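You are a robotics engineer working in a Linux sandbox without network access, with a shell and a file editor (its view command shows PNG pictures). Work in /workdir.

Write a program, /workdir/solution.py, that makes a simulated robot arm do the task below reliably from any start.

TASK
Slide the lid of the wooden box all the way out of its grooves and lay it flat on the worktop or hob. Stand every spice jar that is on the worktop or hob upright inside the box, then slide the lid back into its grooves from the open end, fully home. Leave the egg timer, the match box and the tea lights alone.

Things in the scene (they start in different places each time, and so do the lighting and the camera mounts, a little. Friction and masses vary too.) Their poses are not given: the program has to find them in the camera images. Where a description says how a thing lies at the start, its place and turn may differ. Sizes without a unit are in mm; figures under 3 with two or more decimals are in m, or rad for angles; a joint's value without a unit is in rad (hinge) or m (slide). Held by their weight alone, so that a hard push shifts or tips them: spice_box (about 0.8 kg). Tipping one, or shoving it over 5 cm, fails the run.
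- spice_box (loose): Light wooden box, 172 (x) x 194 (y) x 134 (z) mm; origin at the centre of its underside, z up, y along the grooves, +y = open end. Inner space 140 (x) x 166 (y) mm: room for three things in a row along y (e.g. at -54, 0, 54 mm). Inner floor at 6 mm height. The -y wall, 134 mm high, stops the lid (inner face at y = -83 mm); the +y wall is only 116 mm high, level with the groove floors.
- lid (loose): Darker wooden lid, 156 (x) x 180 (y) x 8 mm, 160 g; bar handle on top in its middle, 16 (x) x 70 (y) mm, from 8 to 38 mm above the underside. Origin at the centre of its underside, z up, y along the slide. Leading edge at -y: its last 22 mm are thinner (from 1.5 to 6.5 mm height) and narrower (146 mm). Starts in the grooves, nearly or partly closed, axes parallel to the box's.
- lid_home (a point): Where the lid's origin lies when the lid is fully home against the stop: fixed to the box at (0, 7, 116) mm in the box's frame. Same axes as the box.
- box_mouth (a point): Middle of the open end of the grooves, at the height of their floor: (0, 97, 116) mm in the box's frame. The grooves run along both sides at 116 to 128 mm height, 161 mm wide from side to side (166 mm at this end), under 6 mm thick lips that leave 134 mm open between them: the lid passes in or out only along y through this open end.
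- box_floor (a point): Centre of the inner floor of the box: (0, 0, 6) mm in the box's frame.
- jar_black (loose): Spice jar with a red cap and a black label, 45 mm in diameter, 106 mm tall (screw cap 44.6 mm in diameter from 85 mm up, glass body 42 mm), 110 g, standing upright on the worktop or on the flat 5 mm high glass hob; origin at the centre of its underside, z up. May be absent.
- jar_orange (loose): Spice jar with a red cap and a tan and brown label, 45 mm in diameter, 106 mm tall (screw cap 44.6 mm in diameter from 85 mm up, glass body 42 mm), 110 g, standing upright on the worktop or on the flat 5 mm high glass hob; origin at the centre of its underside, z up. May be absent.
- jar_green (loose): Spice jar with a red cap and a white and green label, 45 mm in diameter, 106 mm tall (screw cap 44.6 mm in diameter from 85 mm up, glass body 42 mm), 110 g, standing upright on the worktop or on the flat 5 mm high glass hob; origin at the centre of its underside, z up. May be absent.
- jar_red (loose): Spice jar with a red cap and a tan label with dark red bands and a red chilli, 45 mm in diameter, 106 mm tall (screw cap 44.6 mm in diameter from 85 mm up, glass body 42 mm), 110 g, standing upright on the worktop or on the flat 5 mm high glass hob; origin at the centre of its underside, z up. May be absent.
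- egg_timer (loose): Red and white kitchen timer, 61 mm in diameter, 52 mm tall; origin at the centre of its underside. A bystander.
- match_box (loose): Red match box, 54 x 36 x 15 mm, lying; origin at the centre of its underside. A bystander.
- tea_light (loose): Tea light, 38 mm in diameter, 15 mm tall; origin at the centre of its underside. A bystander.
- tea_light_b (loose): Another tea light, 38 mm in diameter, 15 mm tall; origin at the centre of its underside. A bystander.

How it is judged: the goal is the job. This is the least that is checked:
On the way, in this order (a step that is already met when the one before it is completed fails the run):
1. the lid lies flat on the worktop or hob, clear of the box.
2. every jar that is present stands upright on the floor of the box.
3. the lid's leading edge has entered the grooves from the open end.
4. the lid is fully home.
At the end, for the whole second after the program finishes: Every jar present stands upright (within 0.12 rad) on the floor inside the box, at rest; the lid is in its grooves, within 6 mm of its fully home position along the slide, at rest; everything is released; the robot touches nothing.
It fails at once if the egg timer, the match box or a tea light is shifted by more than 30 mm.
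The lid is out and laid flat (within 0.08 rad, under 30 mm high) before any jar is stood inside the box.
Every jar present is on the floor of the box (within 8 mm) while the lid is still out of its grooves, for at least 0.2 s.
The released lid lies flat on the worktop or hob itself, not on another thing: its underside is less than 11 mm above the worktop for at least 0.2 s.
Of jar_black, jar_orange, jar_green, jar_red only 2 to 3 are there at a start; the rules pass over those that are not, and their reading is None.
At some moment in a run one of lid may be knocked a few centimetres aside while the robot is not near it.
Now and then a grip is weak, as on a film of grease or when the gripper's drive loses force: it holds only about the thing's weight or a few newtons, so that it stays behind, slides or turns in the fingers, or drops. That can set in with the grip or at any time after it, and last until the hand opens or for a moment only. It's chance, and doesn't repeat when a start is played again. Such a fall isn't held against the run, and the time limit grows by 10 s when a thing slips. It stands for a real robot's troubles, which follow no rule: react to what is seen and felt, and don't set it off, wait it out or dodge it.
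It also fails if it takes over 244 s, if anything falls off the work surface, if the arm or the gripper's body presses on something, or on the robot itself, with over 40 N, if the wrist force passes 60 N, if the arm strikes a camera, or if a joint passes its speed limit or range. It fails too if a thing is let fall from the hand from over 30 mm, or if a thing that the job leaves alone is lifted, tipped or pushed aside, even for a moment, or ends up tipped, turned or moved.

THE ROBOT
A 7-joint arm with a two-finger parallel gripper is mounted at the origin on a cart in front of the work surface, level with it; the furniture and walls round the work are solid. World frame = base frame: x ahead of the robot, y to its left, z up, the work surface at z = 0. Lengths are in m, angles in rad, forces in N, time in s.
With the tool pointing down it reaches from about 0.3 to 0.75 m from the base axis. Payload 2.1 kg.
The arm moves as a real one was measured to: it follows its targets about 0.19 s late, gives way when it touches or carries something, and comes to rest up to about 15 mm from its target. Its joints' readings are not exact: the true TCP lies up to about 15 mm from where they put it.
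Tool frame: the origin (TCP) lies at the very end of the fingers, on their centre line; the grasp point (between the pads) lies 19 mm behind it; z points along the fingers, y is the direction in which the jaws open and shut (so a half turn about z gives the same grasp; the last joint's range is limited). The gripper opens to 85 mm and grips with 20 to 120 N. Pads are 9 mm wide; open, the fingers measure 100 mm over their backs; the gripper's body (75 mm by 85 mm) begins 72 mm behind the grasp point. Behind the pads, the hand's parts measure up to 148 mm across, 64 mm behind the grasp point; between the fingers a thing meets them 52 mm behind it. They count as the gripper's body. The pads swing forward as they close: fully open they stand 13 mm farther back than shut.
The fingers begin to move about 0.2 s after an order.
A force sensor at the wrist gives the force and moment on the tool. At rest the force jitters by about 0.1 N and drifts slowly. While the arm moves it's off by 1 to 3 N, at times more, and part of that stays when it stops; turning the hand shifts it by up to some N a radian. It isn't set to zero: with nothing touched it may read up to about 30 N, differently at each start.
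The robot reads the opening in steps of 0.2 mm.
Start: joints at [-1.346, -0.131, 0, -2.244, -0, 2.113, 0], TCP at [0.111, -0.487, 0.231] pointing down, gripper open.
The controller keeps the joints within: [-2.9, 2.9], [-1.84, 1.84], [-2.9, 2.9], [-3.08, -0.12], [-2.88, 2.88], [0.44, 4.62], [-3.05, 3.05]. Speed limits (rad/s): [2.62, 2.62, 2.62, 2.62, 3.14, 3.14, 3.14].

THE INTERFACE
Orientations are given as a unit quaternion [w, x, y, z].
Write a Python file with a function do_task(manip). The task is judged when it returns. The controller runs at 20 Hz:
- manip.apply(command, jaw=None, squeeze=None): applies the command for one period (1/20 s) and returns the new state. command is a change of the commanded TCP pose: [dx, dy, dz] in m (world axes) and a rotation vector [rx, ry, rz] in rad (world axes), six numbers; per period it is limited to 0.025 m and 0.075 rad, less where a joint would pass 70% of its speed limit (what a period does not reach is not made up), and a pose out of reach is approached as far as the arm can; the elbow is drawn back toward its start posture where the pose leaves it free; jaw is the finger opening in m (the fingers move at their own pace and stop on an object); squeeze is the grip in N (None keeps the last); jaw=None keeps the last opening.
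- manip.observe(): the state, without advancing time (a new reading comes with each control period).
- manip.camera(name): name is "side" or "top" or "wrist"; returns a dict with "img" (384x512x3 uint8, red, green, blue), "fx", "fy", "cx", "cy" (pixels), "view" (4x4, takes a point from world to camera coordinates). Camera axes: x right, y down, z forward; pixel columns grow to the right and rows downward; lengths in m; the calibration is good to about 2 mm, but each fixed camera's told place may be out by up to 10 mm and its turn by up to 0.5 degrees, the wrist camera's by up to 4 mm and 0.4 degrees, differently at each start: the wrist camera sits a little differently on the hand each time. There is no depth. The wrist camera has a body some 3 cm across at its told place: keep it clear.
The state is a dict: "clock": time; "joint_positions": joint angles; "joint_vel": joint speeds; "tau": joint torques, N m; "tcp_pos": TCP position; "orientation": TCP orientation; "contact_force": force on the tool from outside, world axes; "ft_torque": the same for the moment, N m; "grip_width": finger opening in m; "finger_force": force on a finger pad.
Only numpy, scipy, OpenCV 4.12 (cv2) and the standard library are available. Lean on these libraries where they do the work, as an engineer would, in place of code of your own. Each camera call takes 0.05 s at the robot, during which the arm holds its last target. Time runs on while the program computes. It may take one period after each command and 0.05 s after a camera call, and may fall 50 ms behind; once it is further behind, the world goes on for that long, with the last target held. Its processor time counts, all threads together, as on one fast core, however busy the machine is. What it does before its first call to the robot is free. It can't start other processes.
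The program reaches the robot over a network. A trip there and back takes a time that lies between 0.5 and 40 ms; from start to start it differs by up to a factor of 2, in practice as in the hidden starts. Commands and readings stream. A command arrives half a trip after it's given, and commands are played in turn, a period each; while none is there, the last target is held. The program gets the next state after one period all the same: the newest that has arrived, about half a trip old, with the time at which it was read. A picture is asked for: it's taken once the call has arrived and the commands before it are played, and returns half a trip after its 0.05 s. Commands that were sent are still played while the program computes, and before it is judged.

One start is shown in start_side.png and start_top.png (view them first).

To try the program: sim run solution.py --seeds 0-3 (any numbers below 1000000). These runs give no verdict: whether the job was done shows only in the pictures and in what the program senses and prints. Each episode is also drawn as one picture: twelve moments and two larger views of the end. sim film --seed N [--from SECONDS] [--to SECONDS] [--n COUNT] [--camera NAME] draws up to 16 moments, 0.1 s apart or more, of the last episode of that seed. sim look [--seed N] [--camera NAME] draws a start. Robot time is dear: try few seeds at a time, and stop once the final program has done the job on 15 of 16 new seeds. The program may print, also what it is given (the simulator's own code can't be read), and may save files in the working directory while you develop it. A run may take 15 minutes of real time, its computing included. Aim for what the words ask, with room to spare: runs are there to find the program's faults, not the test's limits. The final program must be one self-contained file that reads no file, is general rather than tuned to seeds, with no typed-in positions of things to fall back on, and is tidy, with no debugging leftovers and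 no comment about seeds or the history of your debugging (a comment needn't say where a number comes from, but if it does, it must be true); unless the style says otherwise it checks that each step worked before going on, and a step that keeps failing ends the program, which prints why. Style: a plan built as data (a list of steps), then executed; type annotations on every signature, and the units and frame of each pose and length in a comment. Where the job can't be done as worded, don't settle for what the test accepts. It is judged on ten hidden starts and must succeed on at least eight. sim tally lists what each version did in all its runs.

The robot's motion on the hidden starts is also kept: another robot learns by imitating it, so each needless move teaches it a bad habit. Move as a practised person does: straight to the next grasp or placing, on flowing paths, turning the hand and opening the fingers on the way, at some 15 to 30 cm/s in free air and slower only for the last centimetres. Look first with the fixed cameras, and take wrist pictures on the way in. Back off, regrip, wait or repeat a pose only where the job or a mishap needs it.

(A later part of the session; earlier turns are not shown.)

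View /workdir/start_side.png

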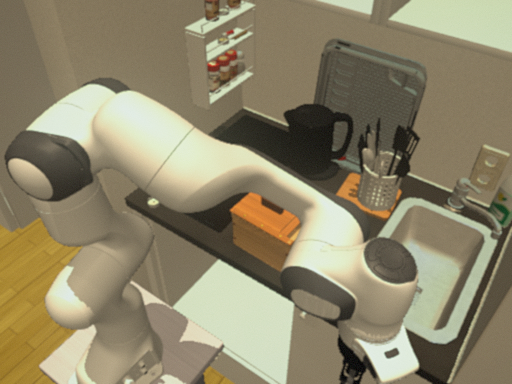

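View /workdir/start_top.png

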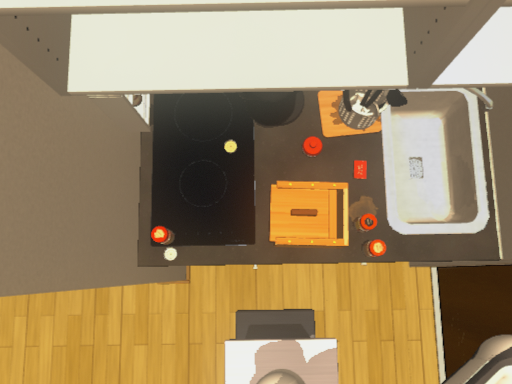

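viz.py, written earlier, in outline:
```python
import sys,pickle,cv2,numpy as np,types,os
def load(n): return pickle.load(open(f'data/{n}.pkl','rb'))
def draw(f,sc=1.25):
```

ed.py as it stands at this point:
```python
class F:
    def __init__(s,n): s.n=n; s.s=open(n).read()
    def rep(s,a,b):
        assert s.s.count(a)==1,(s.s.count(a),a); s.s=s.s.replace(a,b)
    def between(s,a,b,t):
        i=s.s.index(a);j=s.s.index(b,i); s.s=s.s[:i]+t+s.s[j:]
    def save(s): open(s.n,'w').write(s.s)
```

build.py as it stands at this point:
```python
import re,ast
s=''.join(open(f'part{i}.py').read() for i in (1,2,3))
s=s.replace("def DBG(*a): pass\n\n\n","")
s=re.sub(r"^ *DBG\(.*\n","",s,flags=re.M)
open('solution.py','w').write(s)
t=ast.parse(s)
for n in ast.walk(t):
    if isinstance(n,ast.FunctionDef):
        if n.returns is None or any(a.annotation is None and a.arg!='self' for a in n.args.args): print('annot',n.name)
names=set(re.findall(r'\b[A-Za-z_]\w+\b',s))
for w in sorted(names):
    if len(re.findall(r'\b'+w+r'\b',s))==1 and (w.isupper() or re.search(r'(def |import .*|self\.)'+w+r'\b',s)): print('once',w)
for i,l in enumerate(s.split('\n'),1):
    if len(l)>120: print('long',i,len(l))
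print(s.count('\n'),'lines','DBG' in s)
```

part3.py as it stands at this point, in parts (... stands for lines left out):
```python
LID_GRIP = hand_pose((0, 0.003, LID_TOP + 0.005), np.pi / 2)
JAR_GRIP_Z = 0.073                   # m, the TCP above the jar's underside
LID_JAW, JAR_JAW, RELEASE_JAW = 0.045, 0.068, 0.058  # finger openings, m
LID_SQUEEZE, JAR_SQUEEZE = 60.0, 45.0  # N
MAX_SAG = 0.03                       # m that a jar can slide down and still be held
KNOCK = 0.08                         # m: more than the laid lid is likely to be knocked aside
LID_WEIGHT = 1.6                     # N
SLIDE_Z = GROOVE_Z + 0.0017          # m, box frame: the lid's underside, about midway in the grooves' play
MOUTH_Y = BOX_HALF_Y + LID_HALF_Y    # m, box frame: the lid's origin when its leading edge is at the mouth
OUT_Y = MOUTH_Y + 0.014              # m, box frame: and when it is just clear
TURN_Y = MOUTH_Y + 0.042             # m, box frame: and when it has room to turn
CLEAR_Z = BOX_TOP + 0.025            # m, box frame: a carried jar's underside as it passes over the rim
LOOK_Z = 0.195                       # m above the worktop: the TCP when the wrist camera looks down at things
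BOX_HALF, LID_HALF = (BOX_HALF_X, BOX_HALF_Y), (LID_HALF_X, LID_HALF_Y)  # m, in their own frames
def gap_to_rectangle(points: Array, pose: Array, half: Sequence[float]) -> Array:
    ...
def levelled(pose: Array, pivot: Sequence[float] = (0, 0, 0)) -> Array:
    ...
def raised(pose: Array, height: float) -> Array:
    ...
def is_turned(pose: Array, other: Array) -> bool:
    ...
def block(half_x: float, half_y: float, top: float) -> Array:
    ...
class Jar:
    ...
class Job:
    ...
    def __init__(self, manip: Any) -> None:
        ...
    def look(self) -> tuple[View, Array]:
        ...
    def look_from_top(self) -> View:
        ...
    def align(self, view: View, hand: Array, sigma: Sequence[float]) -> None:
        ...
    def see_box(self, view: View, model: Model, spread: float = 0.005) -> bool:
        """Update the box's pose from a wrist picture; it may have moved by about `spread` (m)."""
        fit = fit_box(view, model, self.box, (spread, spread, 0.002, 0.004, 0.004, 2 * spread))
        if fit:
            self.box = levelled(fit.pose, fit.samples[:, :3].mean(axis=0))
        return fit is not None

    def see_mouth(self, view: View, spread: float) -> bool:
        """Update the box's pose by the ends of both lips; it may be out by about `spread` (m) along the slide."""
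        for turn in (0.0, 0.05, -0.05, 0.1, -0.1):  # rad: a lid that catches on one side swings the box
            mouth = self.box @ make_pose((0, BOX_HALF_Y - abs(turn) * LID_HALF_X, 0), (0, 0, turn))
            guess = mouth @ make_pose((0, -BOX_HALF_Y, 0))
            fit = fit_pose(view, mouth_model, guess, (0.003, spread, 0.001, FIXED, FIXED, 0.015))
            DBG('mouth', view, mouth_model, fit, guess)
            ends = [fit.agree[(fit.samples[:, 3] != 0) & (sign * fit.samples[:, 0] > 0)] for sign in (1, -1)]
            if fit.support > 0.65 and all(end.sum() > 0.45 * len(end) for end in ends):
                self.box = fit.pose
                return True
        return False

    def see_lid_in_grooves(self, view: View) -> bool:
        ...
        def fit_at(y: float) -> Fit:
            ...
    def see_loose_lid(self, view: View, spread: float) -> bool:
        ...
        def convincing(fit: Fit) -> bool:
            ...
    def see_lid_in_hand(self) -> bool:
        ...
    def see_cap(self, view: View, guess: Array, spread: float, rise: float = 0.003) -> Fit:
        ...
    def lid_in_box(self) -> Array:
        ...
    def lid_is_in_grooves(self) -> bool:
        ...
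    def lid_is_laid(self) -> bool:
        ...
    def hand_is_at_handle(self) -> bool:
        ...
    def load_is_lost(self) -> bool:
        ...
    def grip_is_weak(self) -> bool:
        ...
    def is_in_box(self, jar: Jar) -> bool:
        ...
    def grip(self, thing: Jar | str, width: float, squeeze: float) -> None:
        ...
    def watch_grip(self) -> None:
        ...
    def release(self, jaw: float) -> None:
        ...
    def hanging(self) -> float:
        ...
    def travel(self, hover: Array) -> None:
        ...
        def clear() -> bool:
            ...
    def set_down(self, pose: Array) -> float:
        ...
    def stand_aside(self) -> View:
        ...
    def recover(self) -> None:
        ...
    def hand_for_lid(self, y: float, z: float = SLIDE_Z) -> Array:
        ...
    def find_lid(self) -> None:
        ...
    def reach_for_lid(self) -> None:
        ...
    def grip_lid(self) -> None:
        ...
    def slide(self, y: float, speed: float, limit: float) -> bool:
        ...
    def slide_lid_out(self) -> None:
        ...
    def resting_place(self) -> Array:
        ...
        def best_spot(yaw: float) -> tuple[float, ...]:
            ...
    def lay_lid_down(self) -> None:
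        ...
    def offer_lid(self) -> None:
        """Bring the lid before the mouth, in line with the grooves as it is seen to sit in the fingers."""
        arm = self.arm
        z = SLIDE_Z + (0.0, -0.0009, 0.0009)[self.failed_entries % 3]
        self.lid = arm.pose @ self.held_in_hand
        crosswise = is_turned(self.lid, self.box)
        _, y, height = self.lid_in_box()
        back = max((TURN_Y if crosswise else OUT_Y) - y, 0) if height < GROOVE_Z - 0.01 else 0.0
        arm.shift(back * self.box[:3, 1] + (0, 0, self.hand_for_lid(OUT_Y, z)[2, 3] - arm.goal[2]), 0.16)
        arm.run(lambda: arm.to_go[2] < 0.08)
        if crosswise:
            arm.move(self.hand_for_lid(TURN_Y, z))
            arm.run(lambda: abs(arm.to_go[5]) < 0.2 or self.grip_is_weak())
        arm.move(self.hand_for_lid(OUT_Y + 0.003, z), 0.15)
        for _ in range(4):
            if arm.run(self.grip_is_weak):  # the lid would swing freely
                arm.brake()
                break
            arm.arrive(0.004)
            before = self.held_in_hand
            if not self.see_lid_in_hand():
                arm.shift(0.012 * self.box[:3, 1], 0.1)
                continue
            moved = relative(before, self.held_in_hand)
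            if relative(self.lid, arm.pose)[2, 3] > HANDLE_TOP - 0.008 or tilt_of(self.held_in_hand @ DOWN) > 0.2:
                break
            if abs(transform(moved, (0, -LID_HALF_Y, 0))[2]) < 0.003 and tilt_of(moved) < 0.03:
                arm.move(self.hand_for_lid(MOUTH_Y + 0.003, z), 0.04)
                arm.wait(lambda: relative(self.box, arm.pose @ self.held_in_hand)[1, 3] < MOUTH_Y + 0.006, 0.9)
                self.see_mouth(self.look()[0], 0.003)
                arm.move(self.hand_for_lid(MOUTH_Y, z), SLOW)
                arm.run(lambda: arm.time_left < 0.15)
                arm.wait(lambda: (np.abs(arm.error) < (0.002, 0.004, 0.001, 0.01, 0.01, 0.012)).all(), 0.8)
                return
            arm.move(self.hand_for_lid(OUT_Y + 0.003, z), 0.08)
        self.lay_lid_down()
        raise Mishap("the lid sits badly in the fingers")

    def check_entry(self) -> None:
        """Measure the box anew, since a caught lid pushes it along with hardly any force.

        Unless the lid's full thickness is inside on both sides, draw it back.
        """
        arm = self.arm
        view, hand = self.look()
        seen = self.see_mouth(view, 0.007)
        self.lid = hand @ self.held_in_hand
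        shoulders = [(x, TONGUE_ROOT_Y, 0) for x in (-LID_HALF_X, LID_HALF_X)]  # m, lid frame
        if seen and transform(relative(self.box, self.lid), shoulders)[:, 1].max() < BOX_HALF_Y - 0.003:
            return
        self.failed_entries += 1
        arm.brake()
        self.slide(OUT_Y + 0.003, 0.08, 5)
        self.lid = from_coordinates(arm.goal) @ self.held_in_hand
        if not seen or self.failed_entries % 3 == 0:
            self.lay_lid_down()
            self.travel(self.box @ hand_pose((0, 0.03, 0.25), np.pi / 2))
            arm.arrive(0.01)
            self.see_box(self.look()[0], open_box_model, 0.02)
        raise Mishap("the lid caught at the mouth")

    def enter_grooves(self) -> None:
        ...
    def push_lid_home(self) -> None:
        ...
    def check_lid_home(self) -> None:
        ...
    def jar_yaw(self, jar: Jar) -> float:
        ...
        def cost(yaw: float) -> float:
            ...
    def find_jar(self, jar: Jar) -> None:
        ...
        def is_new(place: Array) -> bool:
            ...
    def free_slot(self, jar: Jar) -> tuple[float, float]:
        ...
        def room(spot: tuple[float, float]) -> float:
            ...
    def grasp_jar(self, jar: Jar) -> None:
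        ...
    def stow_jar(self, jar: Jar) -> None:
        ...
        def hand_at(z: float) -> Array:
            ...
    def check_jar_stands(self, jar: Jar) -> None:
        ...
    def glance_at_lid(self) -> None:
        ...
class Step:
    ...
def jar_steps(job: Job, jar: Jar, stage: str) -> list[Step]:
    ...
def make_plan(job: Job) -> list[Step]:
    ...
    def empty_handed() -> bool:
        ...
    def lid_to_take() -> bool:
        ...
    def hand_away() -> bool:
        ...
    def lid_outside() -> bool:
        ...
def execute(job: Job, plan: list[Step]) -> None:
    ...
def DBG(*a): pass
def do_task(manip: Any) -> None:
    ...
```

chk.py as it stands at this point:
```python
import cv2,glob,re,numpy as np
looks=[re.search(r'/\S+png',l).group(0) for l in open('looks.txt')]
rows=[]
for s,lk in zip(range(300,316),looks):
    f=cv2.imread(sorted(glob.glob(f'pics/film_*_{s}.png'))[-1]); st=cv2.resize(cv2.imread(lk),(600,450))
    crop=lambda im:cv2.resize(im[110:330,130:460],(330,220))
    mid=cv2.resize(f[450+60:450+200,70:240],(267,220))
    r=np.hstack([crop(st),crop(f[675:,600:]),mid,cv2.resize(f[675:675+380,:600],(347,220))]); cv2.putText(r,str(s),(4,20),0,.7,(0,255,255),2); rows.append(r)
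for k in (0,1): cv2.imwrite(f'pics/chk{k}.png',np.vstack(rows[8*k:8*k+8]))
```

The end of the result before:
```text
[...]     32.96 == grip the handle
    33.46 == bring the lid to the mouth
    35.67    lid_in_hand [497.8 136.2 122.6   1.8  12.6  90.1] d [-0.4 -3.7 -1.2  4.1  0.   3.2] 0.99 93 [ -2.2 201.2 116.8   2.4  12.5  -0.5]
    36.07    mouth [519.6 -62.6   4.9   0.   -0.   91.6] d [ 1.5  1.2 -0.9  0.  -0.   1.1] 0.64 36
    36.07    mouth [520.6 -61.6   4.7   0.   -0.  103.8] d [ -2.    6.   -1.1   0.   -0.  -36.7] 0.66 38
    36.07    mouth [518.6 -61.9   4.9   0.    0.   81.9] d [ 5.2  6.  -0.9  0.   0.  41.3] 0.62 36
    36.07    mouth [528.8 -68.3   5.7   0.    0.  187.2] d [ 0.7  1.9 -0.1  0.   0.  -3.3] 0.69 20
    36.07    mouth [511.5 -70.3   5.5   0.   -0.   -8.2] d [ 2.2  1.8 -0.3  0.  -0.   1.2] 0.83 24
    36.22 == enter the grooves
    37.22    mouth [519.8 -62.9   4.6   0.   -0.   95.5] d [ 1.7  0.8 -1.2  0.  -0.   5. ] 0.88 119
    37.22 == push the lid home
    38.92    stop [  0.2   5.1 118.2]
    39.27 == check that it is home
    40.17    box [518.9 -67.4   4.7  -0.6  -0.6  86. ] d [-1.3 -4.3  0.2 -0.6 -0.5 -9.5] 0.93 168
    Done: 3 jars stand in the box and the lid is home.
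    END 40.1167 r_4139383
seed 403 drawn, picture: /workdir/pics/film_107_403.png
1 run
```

```bash
cd /workdir; cat > v3.py <<'E'
from viz import *
ims=[]
for n in ['r_4139383','r_2374378','r_7643841','r_8686486']:
    f=[f for f in load(n)[2] if f[0]=='mouth'][0]; v=S.View(*f[2:6])
    fit=S.fit_pose(v,S.mouth_model,f[8],(.003,.003,.001,S.FIXED,S.FIXED,.015))
    im=cv2.resize(v.image[:70,:,::-1],None,fx=3.5,fy=3.5,interpolation=cv2.INTER_CUBIC)
    for p,a in zip(v.project(S.transform(fit.pose,fit.samples[:,:3])),fit.agree): cv2.circle(im,tuple(((p+.5)*3.5).astype(int)),2,(0,255,0) if a else (255,0,255),-1)
    ims.append(im)
sheet(ims,1)
E
python3 v3.py
```

View /workdir/pics/v.png

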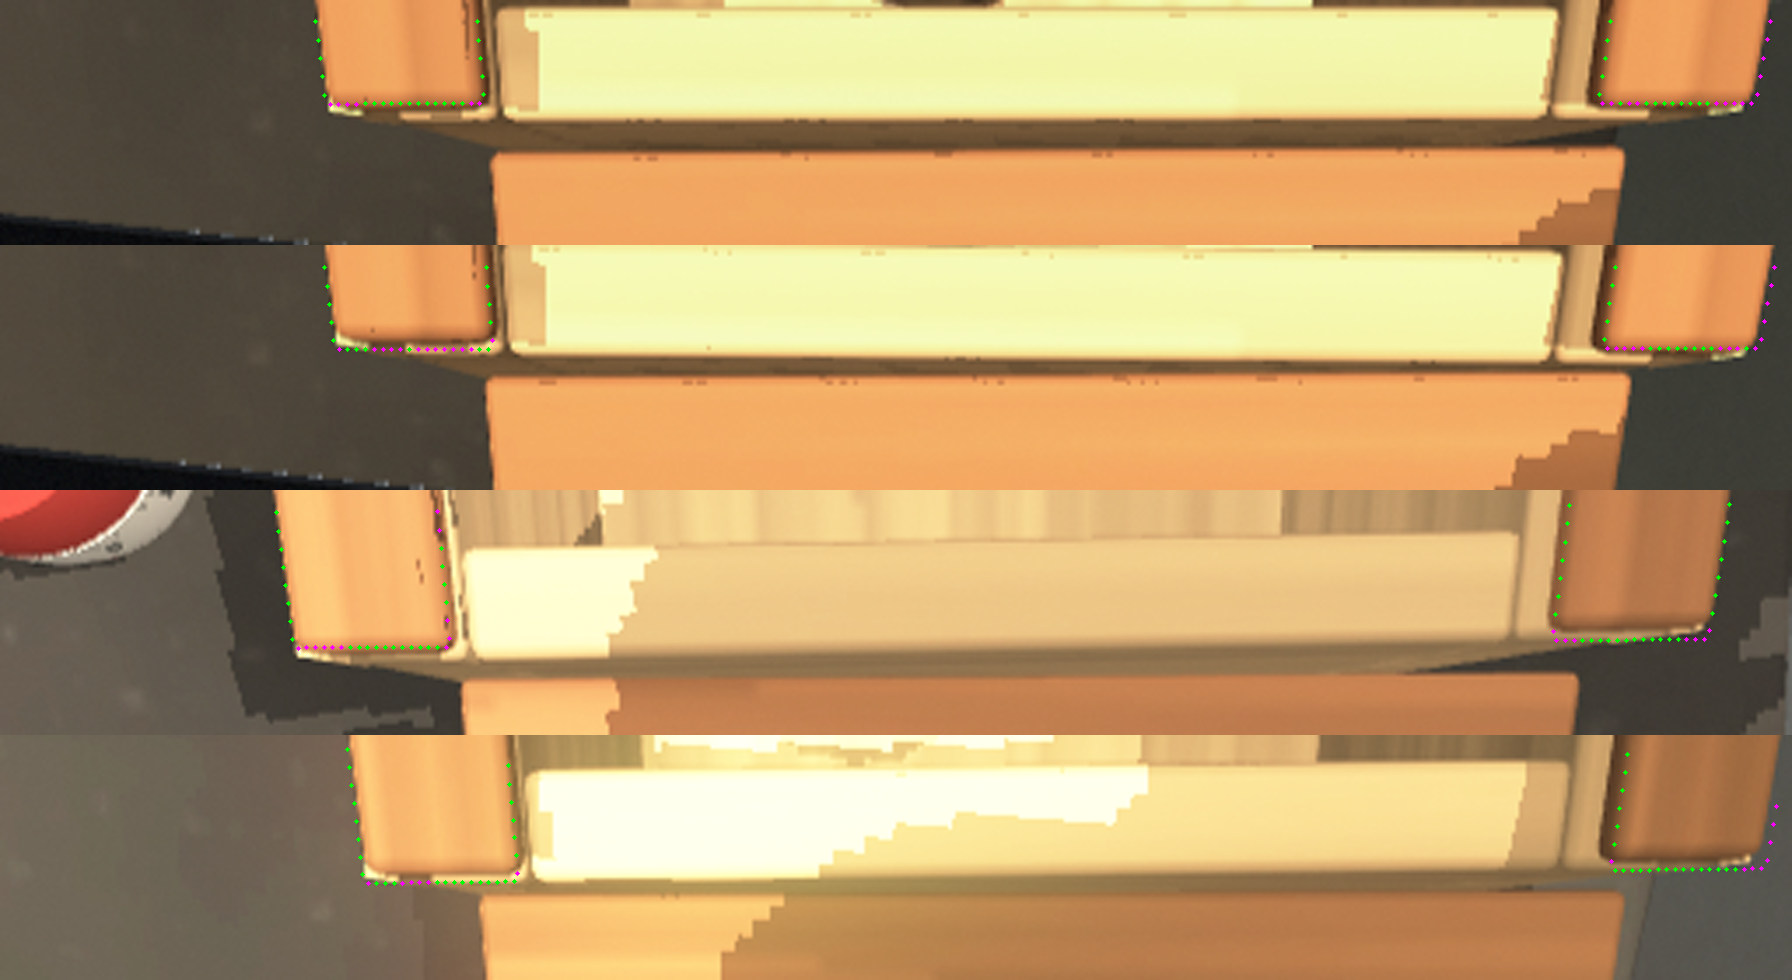

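```bash
cd /workdir; python3 - <<'E'
from ed import F
f=F('part3.py')
f.rep('''    def see_mouth(self, view: View, spread: float) -> bool:
        """Update the box's pose by the ends of both lips; it may be out by about `spread` (m) along the slide."""
''','''    def aim_at_mouth(self) -> None:
        """Refine the box's position by its lips, just ahead of the held lid."""
        fit = fit_pose(self.look()[0], mouth_model, self.box, (0.003, 0.003, 0.001, FIXED, FIXED, FIXED))
        if fit.good:
            self.box = fit.pose

    def see_mouth(self, view: View) -> bool:
        """Update the pose of the box, which the entering lid may have pushed, by the ends of both lips."""
''')
f.rep("(0.003, spread, 0.001, FIXED, FIXED, 0.015)","(0.003, 0.007, 0.001, FIXED, FIXED, 0.015)")
f.rep("self.see_mouth(self.look()[0], 0.003)","self.aim_at_mouth()")
f.rep("self.see_mouth(view, 0.007)","self.see_mouth(view)")
f.save()
E
python3 build.py | tail -3; cat > mt3.py <<'E'
from viz import *
for n in 'r_4139383 r_2374378 r_7643841 r_8686486 r_8067875 r_8099815 r_8212994 r_8227510 r_1392845 r_5970263'.split():
    F=[f for f in load(n)[2] if f[0] in('mouth','box')]; i=[f[0] for f in F].index('mouth'); f=F[i]; nx=[g for g in F[i:] if g[1]>f[1]+.3][0]
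    fit=S.fit_pose(S.View(*f[2:6]),S.mouth_model,f[8],(.003,.003,.001,S.FIXED,S.FIXED,S.FIXED))
    m=lambda T:(S.transform(S.relative(nx[7],T),(0,.097,.116))-(0,.097,.116))*1000
    print(n,fit.good,round(fit.support,2),'before',m(f[8]),'after',m(fit.pose))
E
python3 mt3.py
```

```text
once do_task
once numpy
1443 lines False
r_4139383 True 0.61 before [-1.2 -0.8  1.2] after [0.2 0.6 0.4]
r_2374378 True 0.63 before [ 1.  -0.2  1.9] after [1.3 2.2 0.5]
r_7643841 True 0.73 before [ 2.3  2.7 -0.1] after [ 2.6  5.5 -0.1]
r_8686486 True 0.76 before [-0.3 -0.2  2.9] after [-0.7  3.5  0.7]
r_8067875 True 0.87 before [-0.7 -0.9  0.5] after [0.7 0.2 0.3]
r_8099815 True 0.77 before [-0.1 -0.9  0.5] after [0.5 0.1 0.2]
r_8212994 True 0.66 before [-0.1  2.6  0.3] after [0.9 0.6 0.1]
r_8227510 True 0.92 before [-0.6  2.5  0.7] after [ 0.4 -0.3  0.1]
r_1392845 True 0.88 before [-0.2 -1.2  0.2] after [0.4 0.1 0.2]
r_5970263 True 0.84 before [-1.   1.1  0. ] after [-0.5  3.6  0.3]
```

```bash
cd /workdir; md5sum solution.py; sim run solution.py --seeds 500-505 2>&1 | tee fin7.txt | grep -v 'drawn\|printed' | sed 's/(forces.*limit)//'
```

```text
766a1b73271f50db9498b55d6ed9de71  solution.py
seed 500: ran (32.67 s)
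  peaks : {'wrist_N': 6.1, 'joint_speed': 0.29}
    opening the box, slide the lid out: the grip is weak
    Done: 2 jars stand in the box and the lid is home.
seed 501: ran (31.4 s)
  peaks : {'wrist_N': 5.37, 'joint_speed': 0.3}
    Done: 2 jars stand in the box and the lid is home.
seed 502: ran (38.66 s)
  peaks : {'wrist_N': 6.53, 'joint_speed': 0.23}
    Done: 3 jars stand in the box and the lid is home.
seed 503: ran (33.15 s)
  peaks : {'wrist_N': 6.05, 'joint_speed': 0.25}
    Done: 2 jars stand in the box and the lid is home.
seed 504: ran (31.98 s, 0.07 s of it while the program computed)
  peaks : {'wrist_N': 6.85, 'joint_speed': 0.25}
    opening the box, lay the lid down: the lid did not touch down where it should
    Done: 2 jars stand in the box and the lid is home.
seed 505: ran (39.13 s, 0.05 s of it while the program computed)
  peaks : {'wrist_N': 5.9, 'joint_speed': 0.24}
    Done: 3 jars stand in the box and the lid is home.
6 run
```

```bash
cd /workdir; sim film --seed 504 --from 5.4 --to 9.8 --n 12 --camera wrist; sim run solution.py --seeds 506-510 2>&1 | tee fin8.txt | grep -v 'drawn\|printed' | sed 's/(forces.*limit)//'; sim tally | tail -1
```

View /workdir/pics/part_8_504.png

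```text
picture: /workdir/pics/part_8_504.png
seed 506: ran (32.04 s, 0.07 s of it while the program computed)
  peaks : {'wrist_N': 6.14, 'joint_speed': 0.29}
    Done: 2 jars stand in the box and the lid is home.
seed 507: ran (37.58 s, 0.08 s of it while the program computed)
  peaks : {'wrist_N': 6.48, 'joint_speed': 0.24}
    Done: 3 jars stand in the box and the lid is home.
seed 508: ran (40.78 s)
  peaks : {'wrist_N': 5.53, 'joint_speed': 0.34}
    closing the box, enter the grooves: the lid caught at the mouth
    Done: 3 jars stand in the box and the lid is home.
seed 509: ran (33.78 s, 0.05 s of it while the program computed)
  peaks : {'wrist_N': 5.3, 'joint_speed': 0.34}
    Done: 2 jars stand in the box and the lid is home.
seed 510: ran (37.71 s, 0.07 s of it while the program computed)
  peaks : {'wrist_N': 5.79, 'joint_speed': 0.23}
    Done: 3 jars stand in the box and the lid is home.
5 run
version 17, solution.py as it stands: 11 runs, on seeds 500-510; peak wrist force 7 N, highest fall 0 mm, largest shift of a thing to be left alone 0 mm
```

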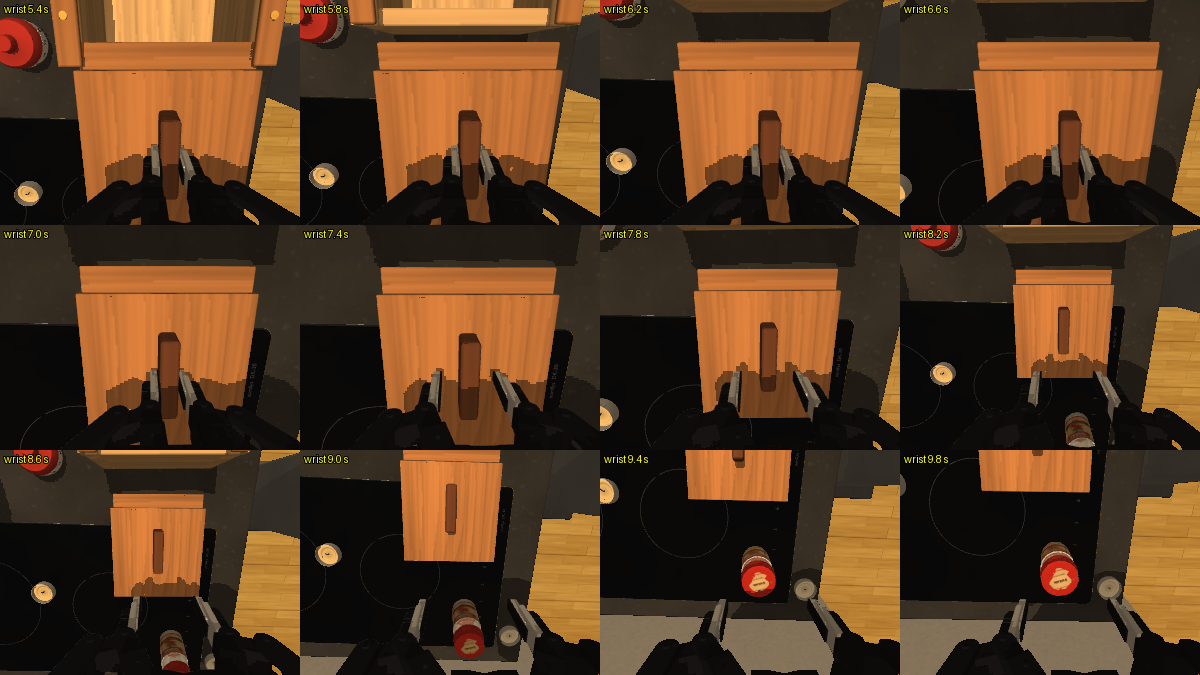

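```bash
cd /workdir; sim run solution.py --seeds 511-515 2>&1 | tee fin9.txt | grep -v 'drawn\|printed' | sed 's/(forces.*limit)//'; sim tally | tail -5; for s in $(seq 500 515); do sim look --seed $s --camera top | tail -1; done > looks.txt; sed -i 's/range(300,316)/range(500,516)/' chk.py; python3 chk.py; md5sum solution.py; grep -n -i 'seed\|DBG\|open(\|debug\|pickle' solution.py
```

View /workdir/pics/chk0.png

View /workdir/pics/chk1.png

```text
seed 511: ran (33.72 s, 0.05 s of it while the program computed)
  peaks : {'wrist_N': 6.02, 'joint_speed': 0.28}
    Done: 2 jars stand in the box and the lid is home.
seed 512: ran (38.76 s)
  peaks : {'wrist_N': 6.09, 'joint_speed': 0.26}
    Done: 3 jars stand in the box and the lid is home.
seed 513: ran (39.08 s, 0.05 s of it while the program computed)
  peaks : {'wrist_N': 6.21, 'joint_speed': 0.27}
    Done: 3 jars stand in the box and the lid is home.
seed 514: ran (36.76 s, 0.06 s of it while the program computed)
  peaks : {'wrist_N': 6.21, 'joint_speed': 0.52}
    Done: 2 jars stand in the box and the lid is home.
seed 515: ran (41.21 s)
  peaks : {'wrist_N': 6.35, 'joint_speed': 0.25}
    closing the box, bring the lid to the mouth: the lid sits badly in the fingers
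    Done: 3 jars stand in the box and the lid is home.
5 run
version 13, solution.py: 16 runs, on seeds 300-315; peak wrist force 7 N, highest fall 0 mm, largest shift of a thing to be left alone 0 mm
version 14, solution.py: 2 runs, on seeds 19,103; peak wrist force 10 N, highest fall 15 mm, largest shift of a thing to be left alone 0 mm
version 15, solution.py: 6 runs, on seeds 400-405; peak wrist force 7 N, highest fall 0 mm, largest shift of a thing to be left alone 0 mm
version 16, dev.py: 1 runs, on seeds 403; peak wrist force 7 N, highest fall 0 mm, largest shift of a thing to be left alone 0 mm
version 17, solution.py as it stands: 16 runs, on seeds 500-515; peak wrist force 7 N, highest fall 0 mm, largest shift of a thing to be left alone 0 mm
766a1b73271f50db9498b55d6ed9de71  solution.py
245:TRIALS = qmc.Sobol(6, seed=0).random(2048) * 4 - 2  # trial shifts, in standard deviations
```

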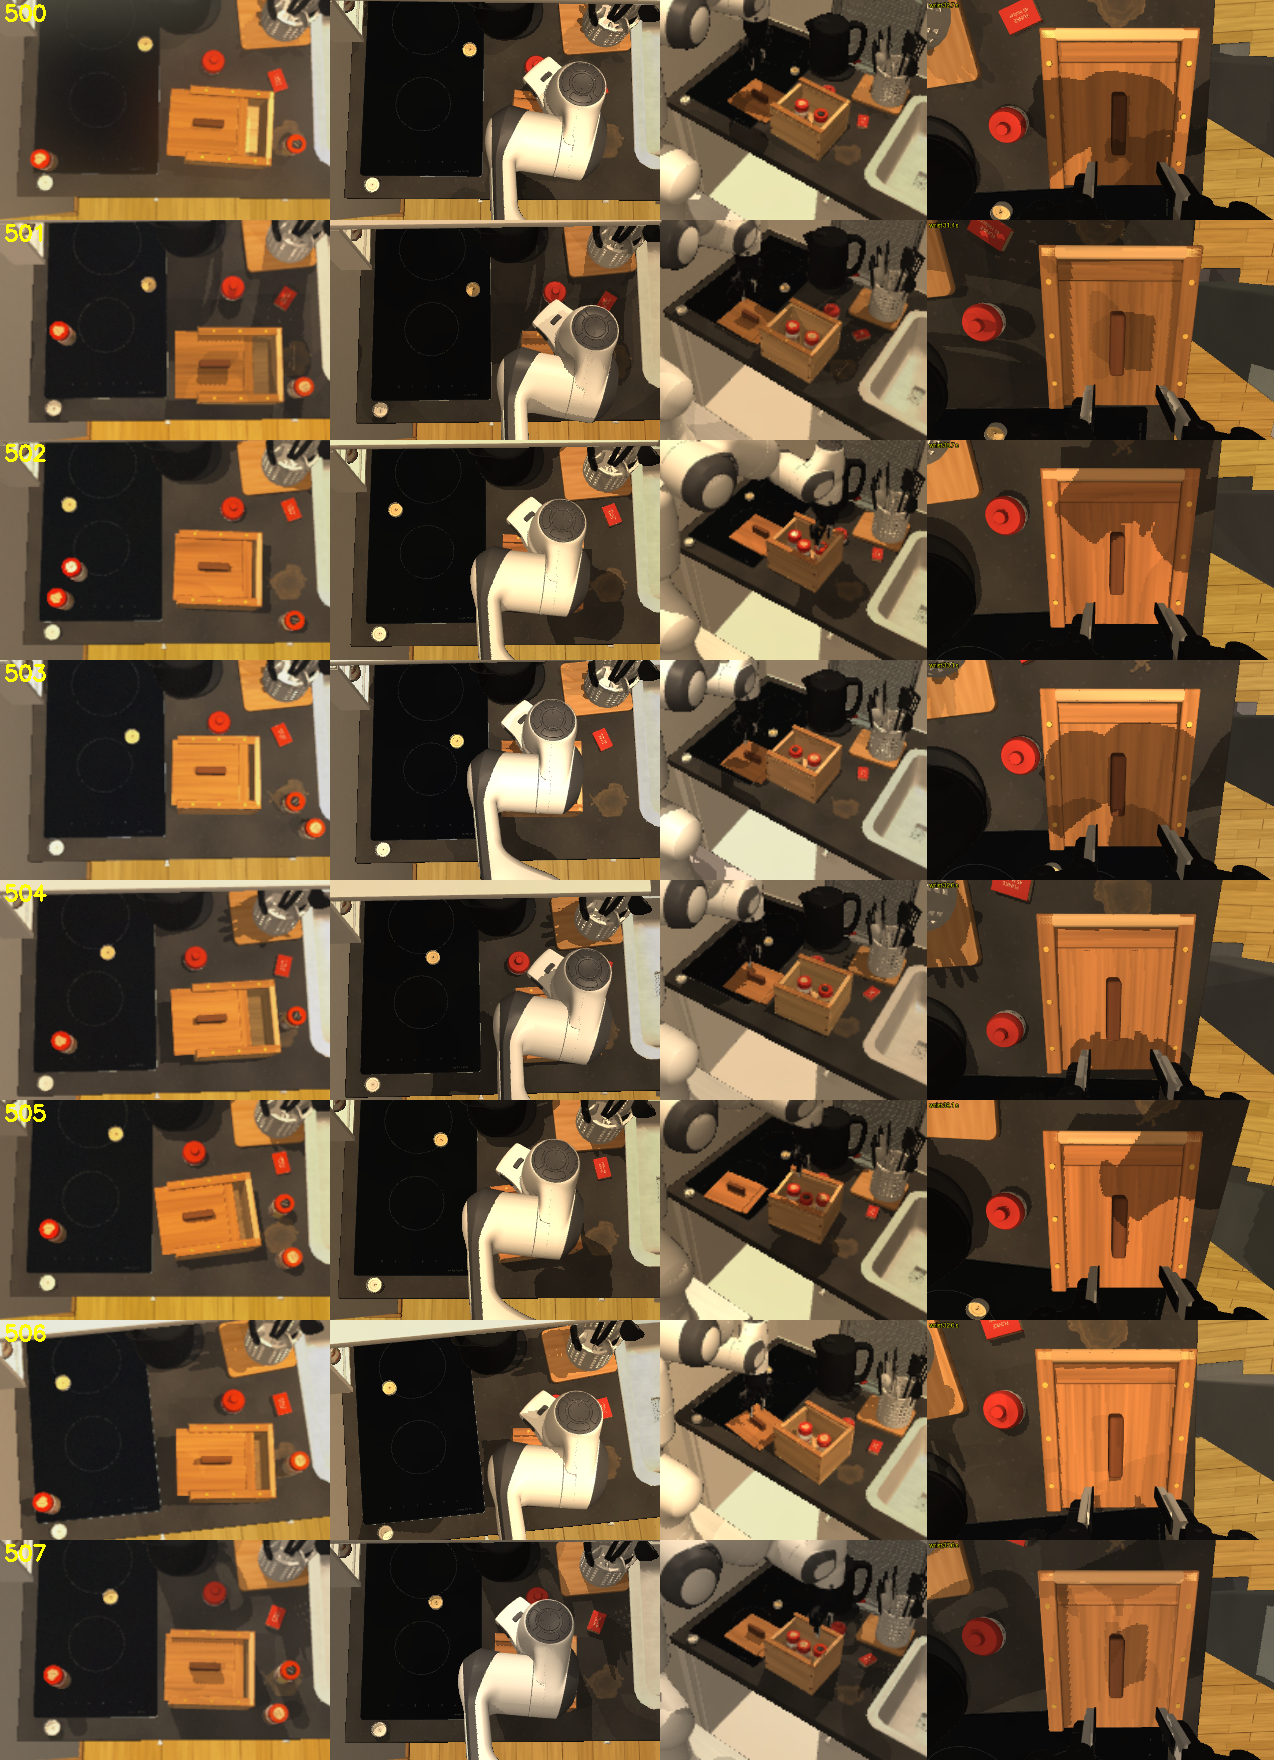

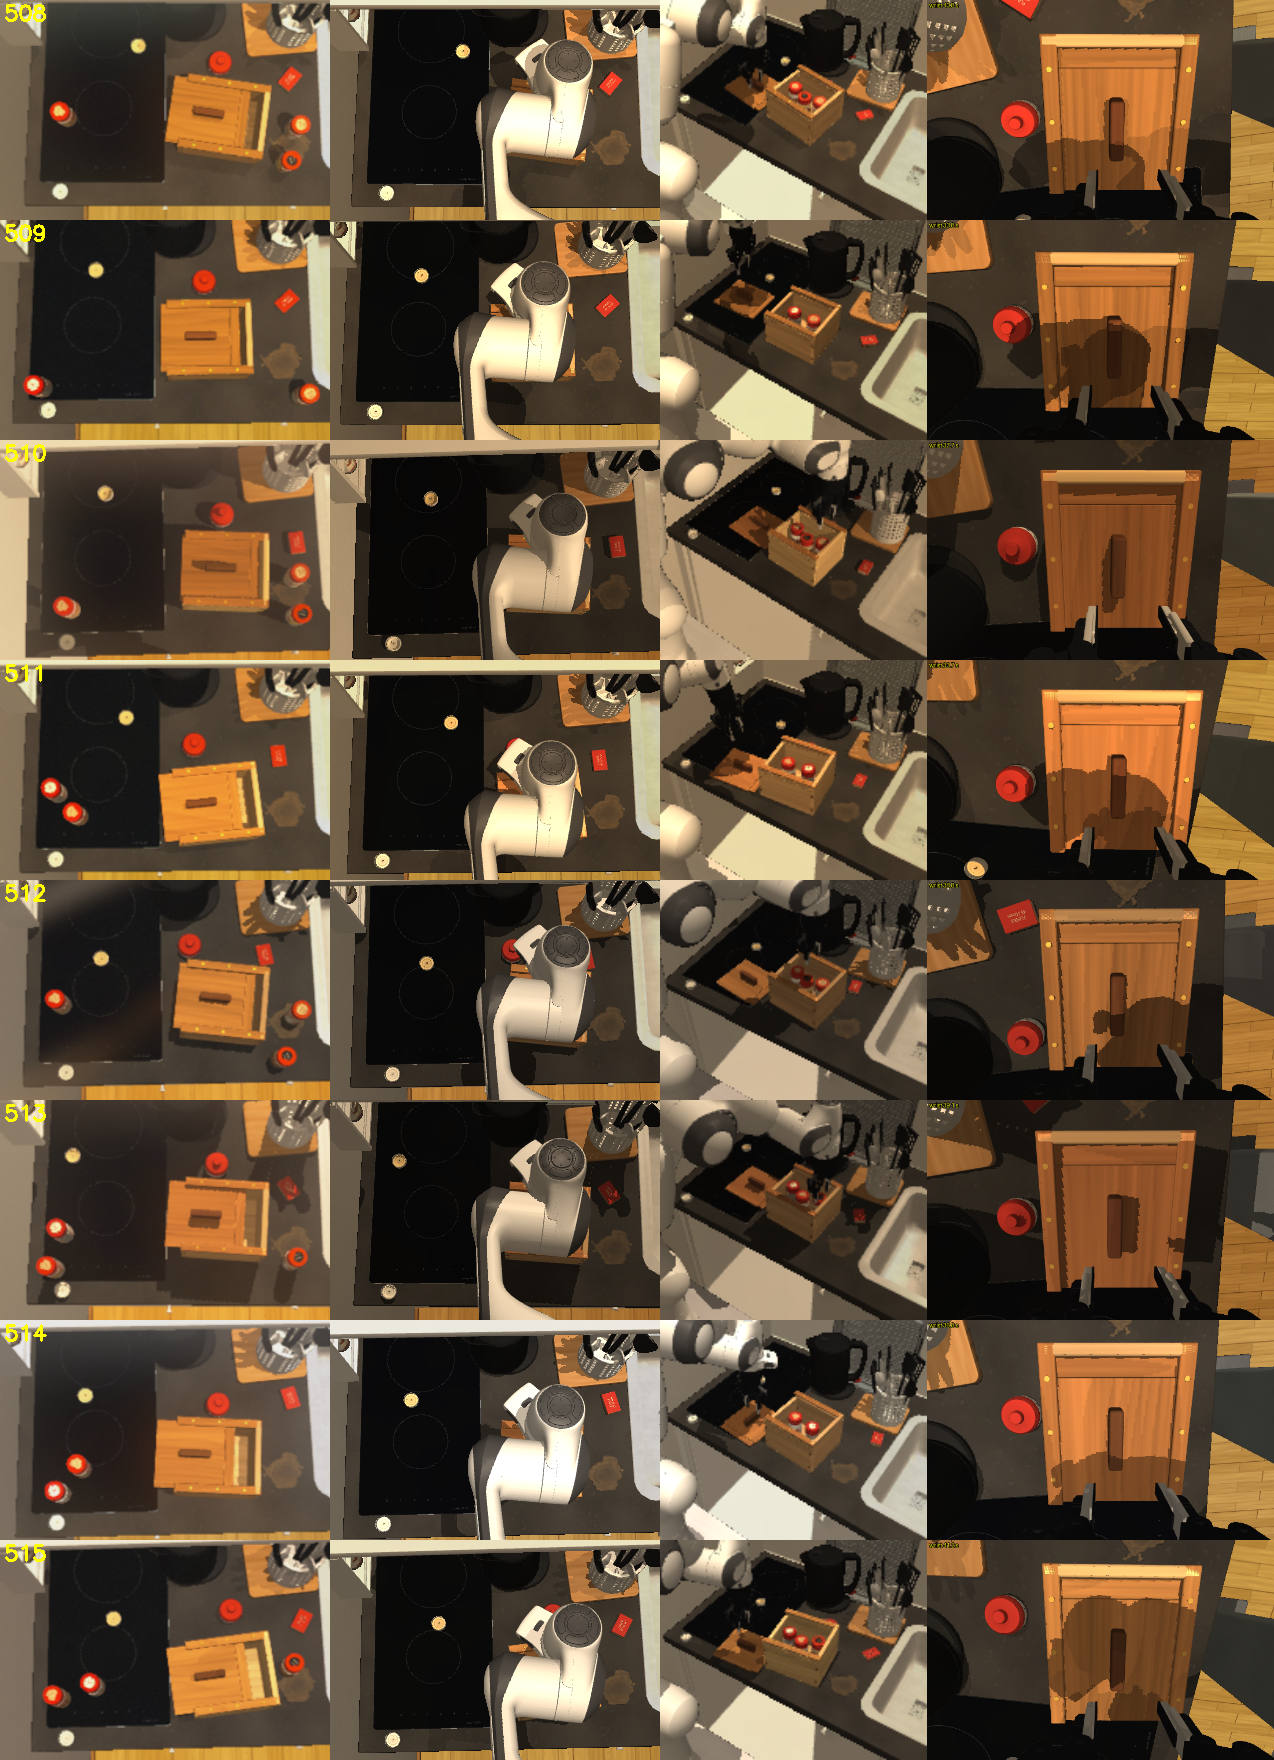

